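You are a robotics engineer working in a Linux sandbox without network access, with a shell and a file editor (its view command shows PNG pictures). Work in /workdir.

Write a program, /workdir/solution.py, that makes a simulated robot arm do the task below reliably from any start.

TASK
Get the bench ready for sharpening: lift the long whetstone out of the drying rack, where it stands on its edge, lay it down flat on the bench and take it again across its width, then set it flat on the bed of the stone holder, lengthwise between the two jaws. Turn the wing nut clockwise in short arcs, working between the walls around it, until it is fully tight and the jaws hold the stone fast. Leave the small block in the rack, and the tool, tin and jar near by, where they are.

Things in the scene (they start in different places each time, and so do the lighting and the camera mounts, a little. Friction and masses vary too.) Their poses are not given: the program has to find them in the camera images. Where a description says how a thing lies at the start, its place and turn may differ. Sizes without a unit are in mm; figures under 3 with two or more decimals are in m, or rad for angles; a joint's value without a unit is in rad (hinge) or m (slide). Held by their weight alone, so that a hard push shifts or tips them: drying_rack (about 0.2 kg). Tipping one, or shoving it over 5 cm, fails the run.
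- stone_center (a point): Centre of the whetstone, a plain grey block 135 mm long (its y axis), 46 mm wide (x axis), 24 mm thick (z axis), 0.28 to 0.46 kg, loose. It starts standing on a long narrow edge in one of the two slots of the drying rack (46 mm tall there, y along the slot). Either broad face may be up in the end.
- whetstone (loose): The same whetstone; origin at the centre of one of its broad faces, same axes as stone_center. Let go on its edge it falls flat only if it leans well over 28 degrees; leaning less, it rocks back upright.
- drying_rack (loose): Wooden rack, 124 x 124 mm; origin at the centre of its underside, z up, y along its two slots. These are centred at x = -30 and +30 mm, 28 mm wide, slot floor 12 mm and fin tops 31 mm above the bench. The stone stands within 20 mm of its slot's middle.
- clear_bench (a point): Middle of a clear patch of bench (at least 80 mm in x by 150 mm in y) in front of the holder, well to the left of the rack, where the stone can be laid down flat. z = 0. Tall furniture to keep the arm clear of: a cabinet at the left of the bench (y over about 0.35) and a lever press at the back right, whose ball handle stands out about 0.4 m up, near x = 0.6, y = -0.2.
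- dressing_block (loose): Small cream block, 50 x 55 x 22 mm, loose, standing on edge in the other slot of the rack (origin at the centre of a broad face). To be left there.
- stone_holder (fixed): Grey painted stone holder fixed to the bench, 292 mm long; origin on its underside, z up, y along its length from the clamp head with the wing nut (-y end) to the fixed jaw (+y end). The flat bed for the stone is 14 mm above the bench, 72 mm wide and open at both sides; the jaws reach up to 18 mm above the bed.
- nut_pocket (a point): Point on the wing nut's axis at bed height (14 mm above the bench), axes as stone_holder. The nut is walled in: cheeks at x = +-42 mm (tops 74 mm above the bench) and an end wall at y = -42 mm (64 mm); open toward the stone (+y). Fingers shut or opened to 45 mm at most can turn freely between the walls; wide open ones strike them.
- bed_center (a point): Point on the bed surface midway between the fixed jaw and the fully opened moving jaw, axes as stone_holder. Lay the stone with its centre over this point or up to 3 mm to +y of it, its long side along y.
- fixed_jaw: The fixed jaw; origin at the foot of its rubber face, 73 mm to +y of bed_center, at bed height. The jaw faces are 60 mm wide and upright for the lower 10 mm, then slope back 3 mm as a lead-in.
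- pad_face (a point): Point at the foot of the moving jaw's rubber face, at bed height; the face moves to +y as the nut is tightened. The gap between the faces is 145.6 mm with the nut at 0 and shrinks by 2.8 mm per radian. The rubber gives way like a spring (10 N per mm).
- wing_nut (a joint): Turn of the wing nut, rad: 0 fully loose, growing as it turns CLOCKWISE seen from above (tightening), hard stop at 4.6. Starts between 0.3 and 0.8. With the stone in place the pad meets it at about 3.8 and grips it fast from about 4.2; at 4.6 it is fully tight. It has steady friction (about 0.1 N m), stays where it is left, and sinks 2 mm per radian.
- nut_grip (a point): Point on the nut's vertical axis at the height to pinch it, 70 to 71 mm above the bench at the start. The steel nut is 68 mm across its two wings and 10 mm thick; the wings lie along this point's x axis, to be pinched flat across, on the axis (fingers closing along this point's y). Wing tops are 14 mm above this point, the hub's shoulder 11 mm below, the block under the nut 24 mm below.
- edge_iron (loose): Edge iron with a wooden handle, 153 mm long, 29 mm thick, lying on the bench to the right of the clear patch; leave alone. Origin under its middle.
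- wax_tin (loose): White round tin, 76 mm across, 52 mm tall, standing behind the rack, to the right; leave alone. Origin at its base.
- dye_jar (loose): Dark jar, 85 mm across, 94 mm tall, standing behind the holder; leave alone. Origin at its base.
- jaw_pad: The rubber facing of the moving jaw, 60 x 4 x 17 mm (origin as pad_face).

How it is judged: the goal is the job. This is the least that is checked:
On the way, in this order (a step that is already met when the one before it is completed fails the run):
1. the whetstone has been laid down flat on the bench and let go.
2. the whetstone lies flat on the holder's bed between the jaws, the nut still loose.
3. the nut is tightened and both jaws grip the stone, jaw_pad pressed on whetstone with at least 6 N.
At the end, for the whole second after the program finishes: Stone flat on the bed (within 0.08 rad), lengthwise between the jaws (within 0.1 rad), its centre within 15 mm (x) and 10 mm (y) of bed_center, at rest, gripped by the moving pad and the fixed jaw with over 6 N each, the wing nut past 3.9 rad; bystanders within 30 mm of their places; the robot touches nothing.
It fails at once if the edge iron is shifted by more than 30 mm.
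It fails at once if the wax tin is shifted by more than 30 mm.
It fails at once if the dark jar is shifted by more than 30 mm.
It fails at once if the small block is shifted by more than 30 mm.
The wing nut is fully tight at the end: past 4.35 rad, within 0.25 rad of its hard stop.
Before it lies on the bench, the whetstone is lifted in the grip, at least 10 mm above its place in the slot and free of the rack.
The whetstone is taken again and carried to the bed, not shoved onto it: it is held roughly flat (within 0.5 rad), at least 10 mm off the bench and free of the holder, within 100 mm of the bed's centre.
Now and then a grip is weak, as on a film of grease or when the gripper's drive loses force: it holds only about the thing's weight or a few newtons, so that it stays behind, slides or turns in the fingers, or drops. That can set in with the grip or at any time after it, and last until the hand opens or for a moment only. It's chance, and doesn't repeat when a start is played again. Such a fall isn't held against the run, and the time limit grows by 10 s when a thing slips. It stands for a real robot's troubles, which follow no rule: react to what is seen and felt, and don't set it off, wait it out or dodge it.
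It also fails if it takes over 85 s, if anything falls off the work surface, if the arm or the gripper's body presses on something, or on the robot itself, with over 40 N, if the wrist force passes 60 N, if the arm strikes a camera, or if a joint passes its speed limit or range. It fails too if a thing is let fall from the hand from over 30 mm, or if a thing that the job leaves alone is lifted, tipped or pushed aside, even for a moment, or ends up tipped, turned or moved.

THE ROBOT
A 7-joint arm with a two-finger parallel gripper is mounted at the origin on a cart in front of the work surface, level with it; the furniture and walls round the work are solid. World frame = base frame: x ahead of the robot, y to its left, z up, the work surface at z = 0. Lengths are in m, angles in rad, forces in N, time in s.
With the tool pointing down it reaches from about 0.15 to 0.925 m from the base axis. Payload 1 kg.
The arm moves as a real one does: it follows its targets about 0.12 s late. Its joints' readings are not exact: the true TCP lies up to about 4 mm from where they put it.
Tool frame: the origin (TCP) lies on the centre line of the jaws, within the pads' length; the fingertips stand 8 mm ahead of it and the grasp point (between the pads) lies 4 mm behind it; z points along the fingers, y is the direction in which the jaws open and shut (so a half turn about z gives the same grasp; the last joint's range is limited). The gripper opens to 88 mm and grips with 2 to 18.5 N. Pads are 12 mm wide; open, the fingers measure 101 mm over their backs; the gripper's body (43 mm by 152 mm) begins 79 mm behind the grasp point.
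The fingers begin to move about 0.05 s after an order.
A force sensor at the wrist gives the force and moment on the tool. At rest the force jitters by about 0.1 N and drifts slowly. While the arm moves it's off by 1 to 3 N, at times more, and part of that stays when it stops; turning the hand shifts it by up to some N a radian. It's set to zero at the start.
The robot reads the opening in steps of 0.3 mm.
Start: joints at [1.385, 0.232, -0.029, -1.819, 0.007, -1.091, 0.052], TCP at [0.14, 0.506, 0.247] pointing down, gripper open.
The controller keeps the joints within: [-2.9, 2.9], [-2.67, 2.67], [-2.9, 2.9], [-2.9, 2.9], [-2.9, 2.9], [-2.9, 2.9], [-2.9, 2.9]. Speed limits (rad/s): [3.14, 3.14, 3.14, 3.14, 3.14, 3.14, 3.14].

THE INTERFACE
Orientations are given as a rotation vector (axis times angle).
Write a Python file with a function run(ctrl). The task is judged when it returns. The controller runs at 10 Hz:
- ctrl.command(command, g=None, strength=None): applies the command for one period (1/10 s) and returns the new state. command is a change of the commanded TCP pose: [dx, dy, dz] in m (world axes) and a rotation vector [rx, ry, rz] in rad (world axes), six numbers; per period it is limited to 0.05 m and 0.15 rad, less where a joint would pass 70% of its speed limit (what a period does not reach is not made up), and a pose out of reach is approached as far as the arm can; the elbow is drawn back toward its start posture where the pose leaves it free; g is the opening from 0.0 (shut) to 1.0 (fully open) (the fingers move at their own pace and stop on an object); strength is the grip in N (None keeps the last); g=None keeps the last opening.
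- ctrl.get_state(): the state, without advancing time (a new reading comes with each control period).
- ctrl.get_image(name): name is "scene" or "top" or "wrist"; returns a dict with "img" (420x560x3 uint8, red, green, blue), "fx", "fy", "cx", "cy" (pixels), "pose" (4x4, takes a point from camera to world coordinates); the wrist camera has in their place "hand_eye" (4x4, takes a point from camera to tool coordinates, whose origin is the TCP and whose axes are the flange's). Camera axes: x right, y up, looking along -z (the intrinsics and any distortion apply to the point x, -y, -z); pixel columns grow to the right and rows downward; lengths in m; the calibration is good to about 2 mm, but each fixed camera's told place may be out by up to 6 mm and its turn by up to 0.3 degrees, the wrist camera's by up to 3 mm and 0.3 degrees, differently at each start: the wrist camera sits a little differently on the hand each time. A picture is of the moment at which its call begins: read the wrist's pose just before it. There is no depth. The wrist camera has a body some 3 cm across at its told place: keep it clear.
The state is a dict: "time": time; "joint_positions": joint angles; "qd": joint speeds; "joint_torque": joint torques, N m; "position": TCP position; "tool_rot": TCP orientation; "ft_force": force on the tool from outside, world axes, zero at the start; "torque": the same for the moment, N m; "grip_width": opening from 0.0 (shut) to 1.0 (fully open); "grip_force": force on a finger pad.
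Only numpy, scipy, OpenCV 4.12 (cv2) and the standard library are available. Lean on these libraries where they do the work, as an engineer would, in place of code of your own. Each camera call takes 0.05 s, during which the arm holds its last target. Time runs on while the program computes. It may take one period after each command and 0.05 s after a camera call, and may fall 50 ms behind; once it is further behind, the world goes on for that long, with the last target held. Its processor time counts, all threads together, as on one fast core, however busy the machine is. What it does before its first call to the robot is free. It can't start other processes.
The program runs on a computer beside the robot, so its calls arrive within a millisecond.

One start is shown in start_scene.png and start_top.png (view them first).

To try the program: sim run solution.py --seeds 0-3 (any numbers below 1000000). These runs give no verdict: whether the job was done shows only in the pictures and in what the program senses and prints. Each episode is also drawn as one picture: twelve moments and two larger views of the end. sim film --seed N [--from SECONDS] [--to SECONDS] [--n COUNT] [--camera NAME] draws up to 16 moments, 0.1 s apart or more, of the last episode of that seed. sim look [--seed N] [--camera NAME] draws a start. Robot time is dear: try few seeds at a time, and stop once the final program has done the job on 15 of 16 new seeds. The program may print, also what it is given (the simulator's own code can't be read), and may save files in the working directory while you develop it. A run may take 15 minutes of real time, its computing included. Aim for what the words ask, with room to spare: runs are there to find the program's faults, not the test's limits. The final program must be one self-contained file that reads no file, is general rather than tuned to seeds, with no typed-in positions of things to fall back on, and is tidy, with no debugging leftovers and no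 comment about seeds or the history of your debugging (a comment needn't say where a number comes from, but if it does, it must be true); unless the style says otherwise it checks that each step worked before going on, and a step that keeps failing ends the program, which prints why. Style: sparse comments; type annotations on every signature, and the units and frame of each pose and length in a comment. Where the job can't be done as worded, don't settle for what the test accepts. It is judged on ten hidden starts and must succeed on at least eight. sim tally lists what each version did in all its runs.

View /workdir/start_scene.png

View /workdir/start_top.png

```bash
cd /workdir; ls -la; sim --help; python3 --version; nproc
```

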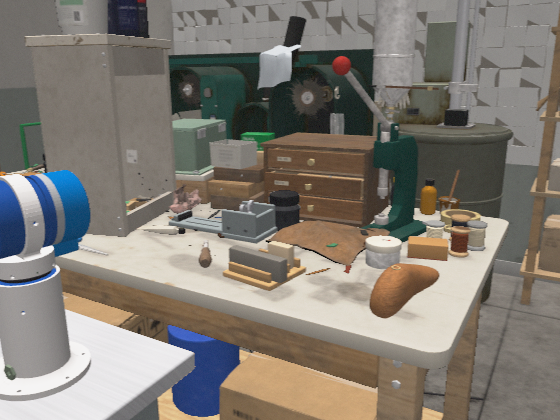

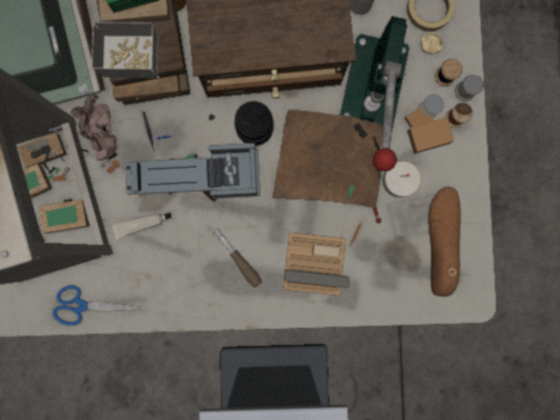

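```text
total 716
drwxr-xr-x  3 agent agent   4096 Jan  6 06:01 .
drwxr-xr-x 23 root  root    4096 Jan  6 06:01 ..
drwxr-xr-x  2 agent agent   4096 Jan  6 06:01 pics
-rw-r--r--  1 agent agent 368747 Jan  1  1970 start_scene.png
-rw-r--r--  1 agent agent 347223 Jan  1  1970 start_top.png
usage: sim [-h] {run,look,film,tally} ...

positional arguments:
  {run,look,film,tally}

options:
  -h, --help            show this help message and exit
Python 3.13.15
4
```

```bash
cd /workdir; for c in run look film tally; do sim $c --help; done; sim tally; python3 -c "import numpy,scipy,cv2;print(numpy.__version__,scipy.__version__,cv2.__version__)"; pip list 2>/dev/null
```

```bash
cd /workdir; for s in 0 1 2 3; do sim look --seed $s --camera top; done; sim look --seed 0 --camera wrist; ls -la pics
```

```text
usage: sim run [-h] [--seeds SEEDS] [--film] program

positional arguments:
  program

options:
  -h, --help     show this help message and exit
  --seeds SEEDS
  --film
usage: sim look [-h] [--seed SEED] [--camera CAMERA]

options:
  -h, --help       show this help message and exit
  --seed SEED
  --camera CAMERA
usage: sim film [-h] [--seed SEED] [--from START] [--to STOP] [--n N]
                [--camera CAMERA]

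options:
  -h, --help       show this help message and exit
  --seed SEED
  --from START
  --to STOP
  --n N
  --camera CAMERA
usage: sim tally [-h] [program]

positional arguments:
  program

options:
  -h, --help  show this help message and exit
no runs yet
2.3.5 1.16.1 4.12.0
```

```text
picture: /workdir/pics/look_1.png
picture: /workdir/pics/look_2.png
picture: /workdir/pics/look_3.png
picture: /workdir/pics/look_4.png
picture: /workdir/pics/look_5.png
total 1704
drwxr-xr-x 2 agent agent   4096 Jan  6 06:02 .
drwxr-xr-x 3 agent agent   4096 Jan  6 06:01 ..
-rw-r--r-- 1 agent agent 343239 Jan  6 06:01 look_1.png
-rw-r--r-- 1 agent agent 343432 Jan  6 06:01 look_2.png
-rw-r--r-- 1 agent agent 348139 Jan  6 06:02 look_3.png
-rw-r--r-- 1 agent agent 344205 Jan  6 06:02 look_4.png
-rw-r--r-- 1 agent agent 352079 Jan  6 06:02 look_5.png
```

```bash
cd /workdir; python3 -c "
import cv2,numpy as np
im=[cv2.imread(f'pics/look_{i}.png') for i in range(1,5)]
print(im[0].shape)
c=[cv2.resize(i[90:340,60:460],None,fx=2.4,fy=2.4,interpolation=cv2.INTER_CUBIC) for i in im]
cv2.imwrite('m.png',np.vstack([np.hstack(c[:2]),np.hstack(c[2:])]))"
```

View /workdir/m.png

View /workdir/pics/look_5.png

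```text
(420, 560, 3)
```

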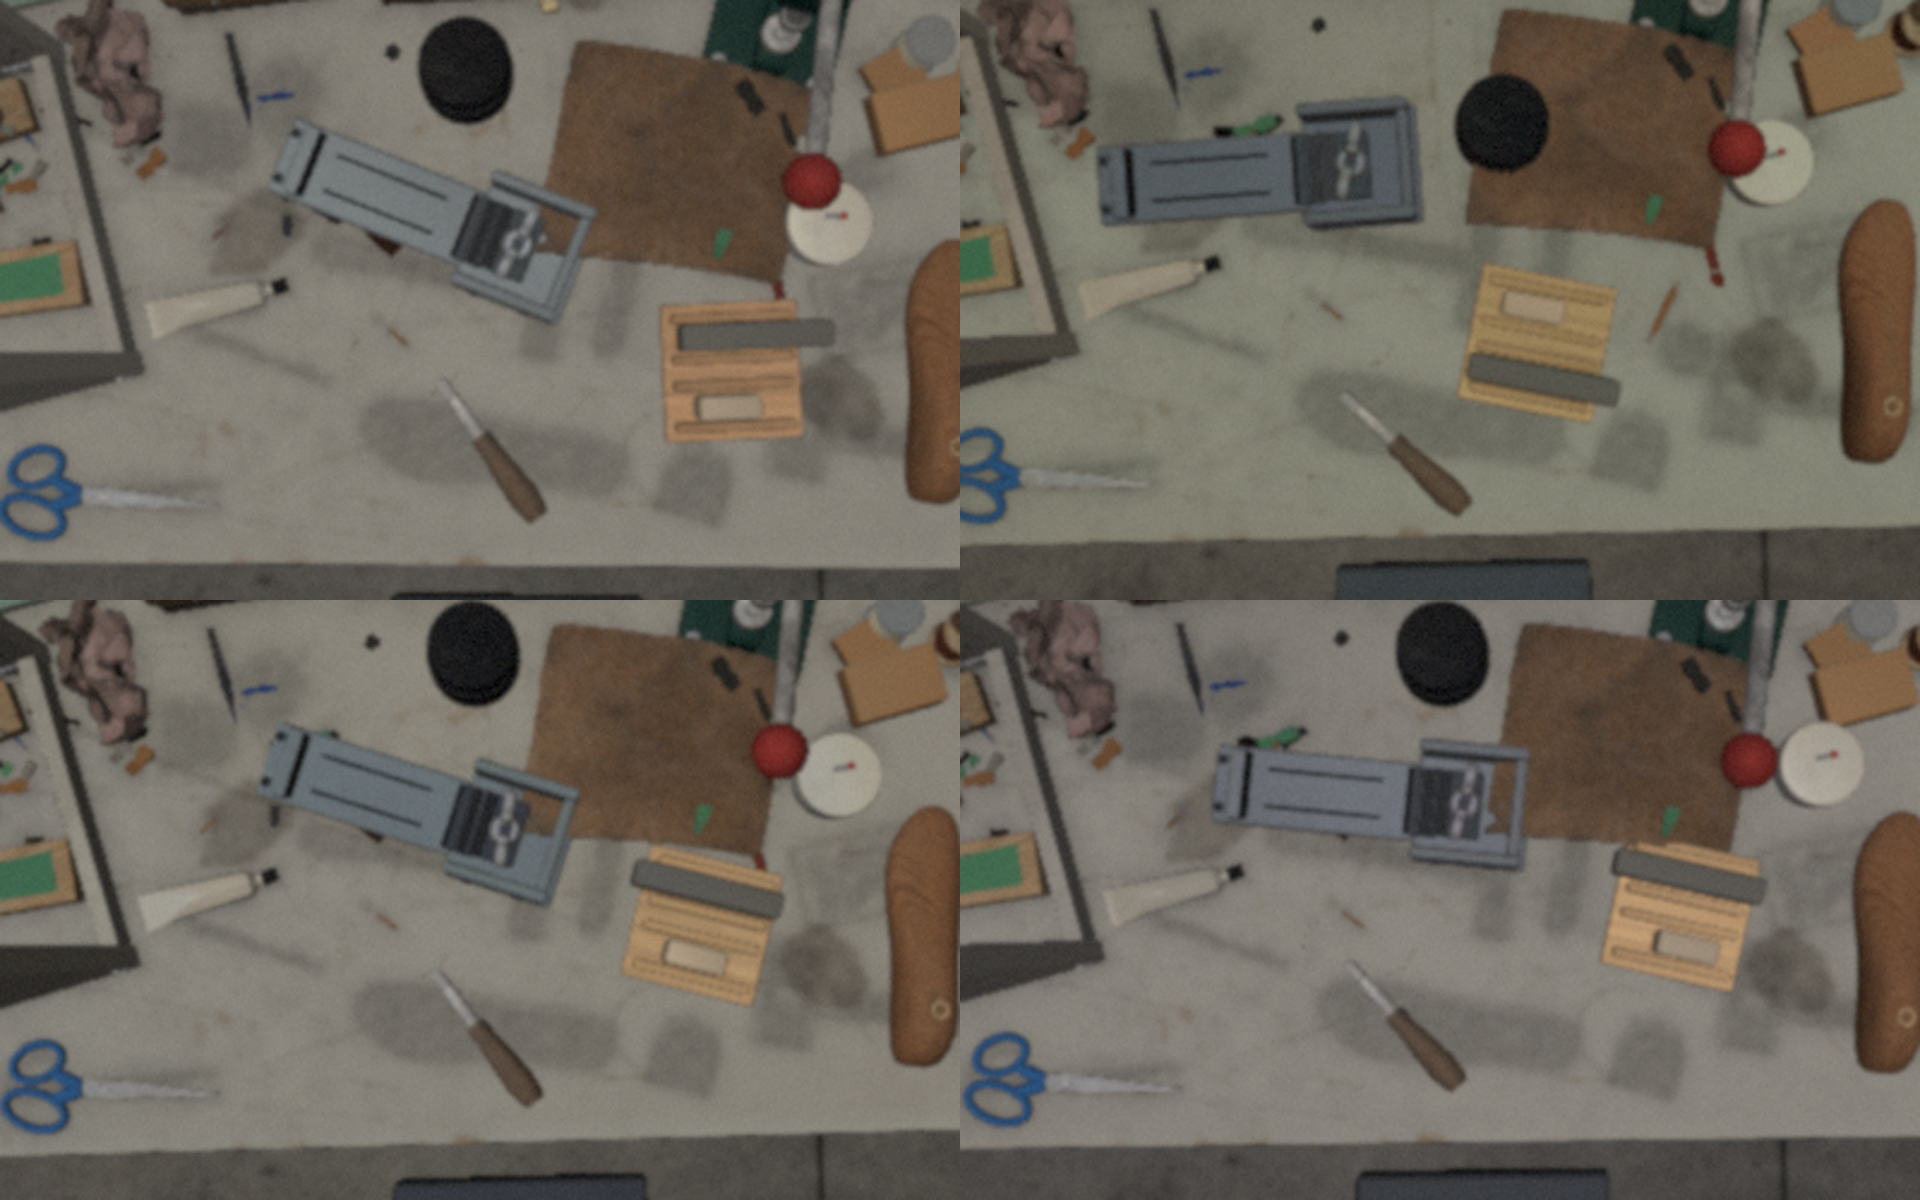

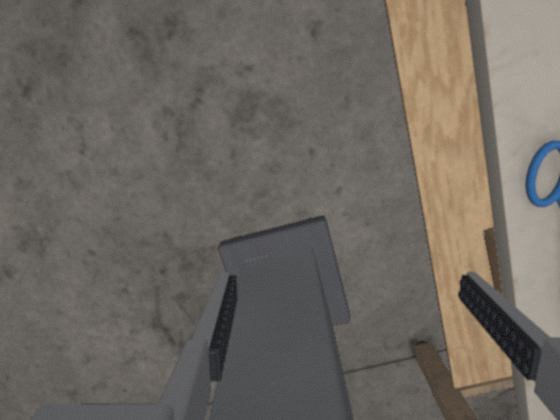

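```bash
cd /workdir; mkdir -p d; cat > probe.py <<'E'
import numpy as np, pickle, time
def run(ctrl):
    np.set_printoptions(precision=4,suppress=True)
    s=ctrl.get_state(); print(s)
    out={'s':s}
    for n in ['scene','top','wrist']:
        im=ctrl.get_image(n); out[n]=im
        print(n,{k:v for k,v in im.items() if k!='img'})
    print([a for a in dir(ctrl) if not a.startswith('_')])
    pickle.dump(out,open(f'd/p_{int(time.time()*1000)}.pkl','wb'))
E
sim run probe.py --seeds 0; ls d pics
```

```text
seed 0: ran (1.45 s)
  peaks (forces smoothed over 0.04 s; joint_speed as a share of its limit): {'wrist_N': 0.01, 'joint_speed': 0.0}
  printed:
    {'time': 0.0, 'joint_positions': array([ 1.3845,  0.2322, -0.0286, -1.8203,  0.0076, -1.0909,  0.0521]), 'qd': array([-0.0011, -0.0007, -0.0014,  0.0008,  0.0004,  0.0008,  0.0006]), 'joint_torque': array([ -0.0292, -10.885 ,  -0.3561,   5.8205,  -0.2252,   0.0222,
             0.0276]), 'position': array([0.1397, 0.5056, 0.2458]), 'tool_rot': array([ 2.4993,  1.9019, -0.0021]), 'ft_force': array([0., 0., 0.]), 'torque': array([-0.0033, -0.0021, -0.005 ]), 'grip_force': 0.0, 'grip_width': 1.0014185201997277}
    scene {'fx': 511.0593938008792, 'fy': 511.0593938008792, 'cx': 267.0345176188809, 'cy': 210.51407116610207, 'pose': array([[ 0.5243,  0.2528, -0.8131, -0.3827],
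           [-0.8509,  0.1204, -0.5113, -0.6267],
           [-0.0313,  0.96  ,  0.2782,  0.3948],
           [ 0.    ,  0.    ,  0.    ,  1.    ]])}
    top {'fx': 633.0975004147857, 'fy': 633.0975004147857, 'cx': 276.0312755379927, 'cy': 202.0952426448889, 'pose': array([[ 0.0027,  0.9986, -0.0521,  0.519 ],
           [-1.    ,  0.0028,  0.0013,  0.0034],
           [ 0.0014,  0.0521,  0.9986,  1.3855],
           [ 0.    ,  0.    ,  0.    ,  1.    ]])}
    wrist {'fx': 405.5679748947622, 'fy': 405.5679748947622, 'cx': 282.25645013629224, 'cy': 203.99782765642638, 'hand_eye': array([[ 0.0015,  0.9597,  0.281 ,  0.0751],
           [ 1.    , -0.0017,  0.0004, -0.0249],
           [ 0.0008,  0.281 , -0.9597, -0.1389],
           [ 0.    ,  0.    ,  0.    ,  1.    ]])}
    ['MotionError', 'command', 'get_image', 'get_state']
1 run
d:
p_1799215368883.pkl

pics:
look_1.png
look_2.png
look_3.png
look_4.png
look_5.png
```

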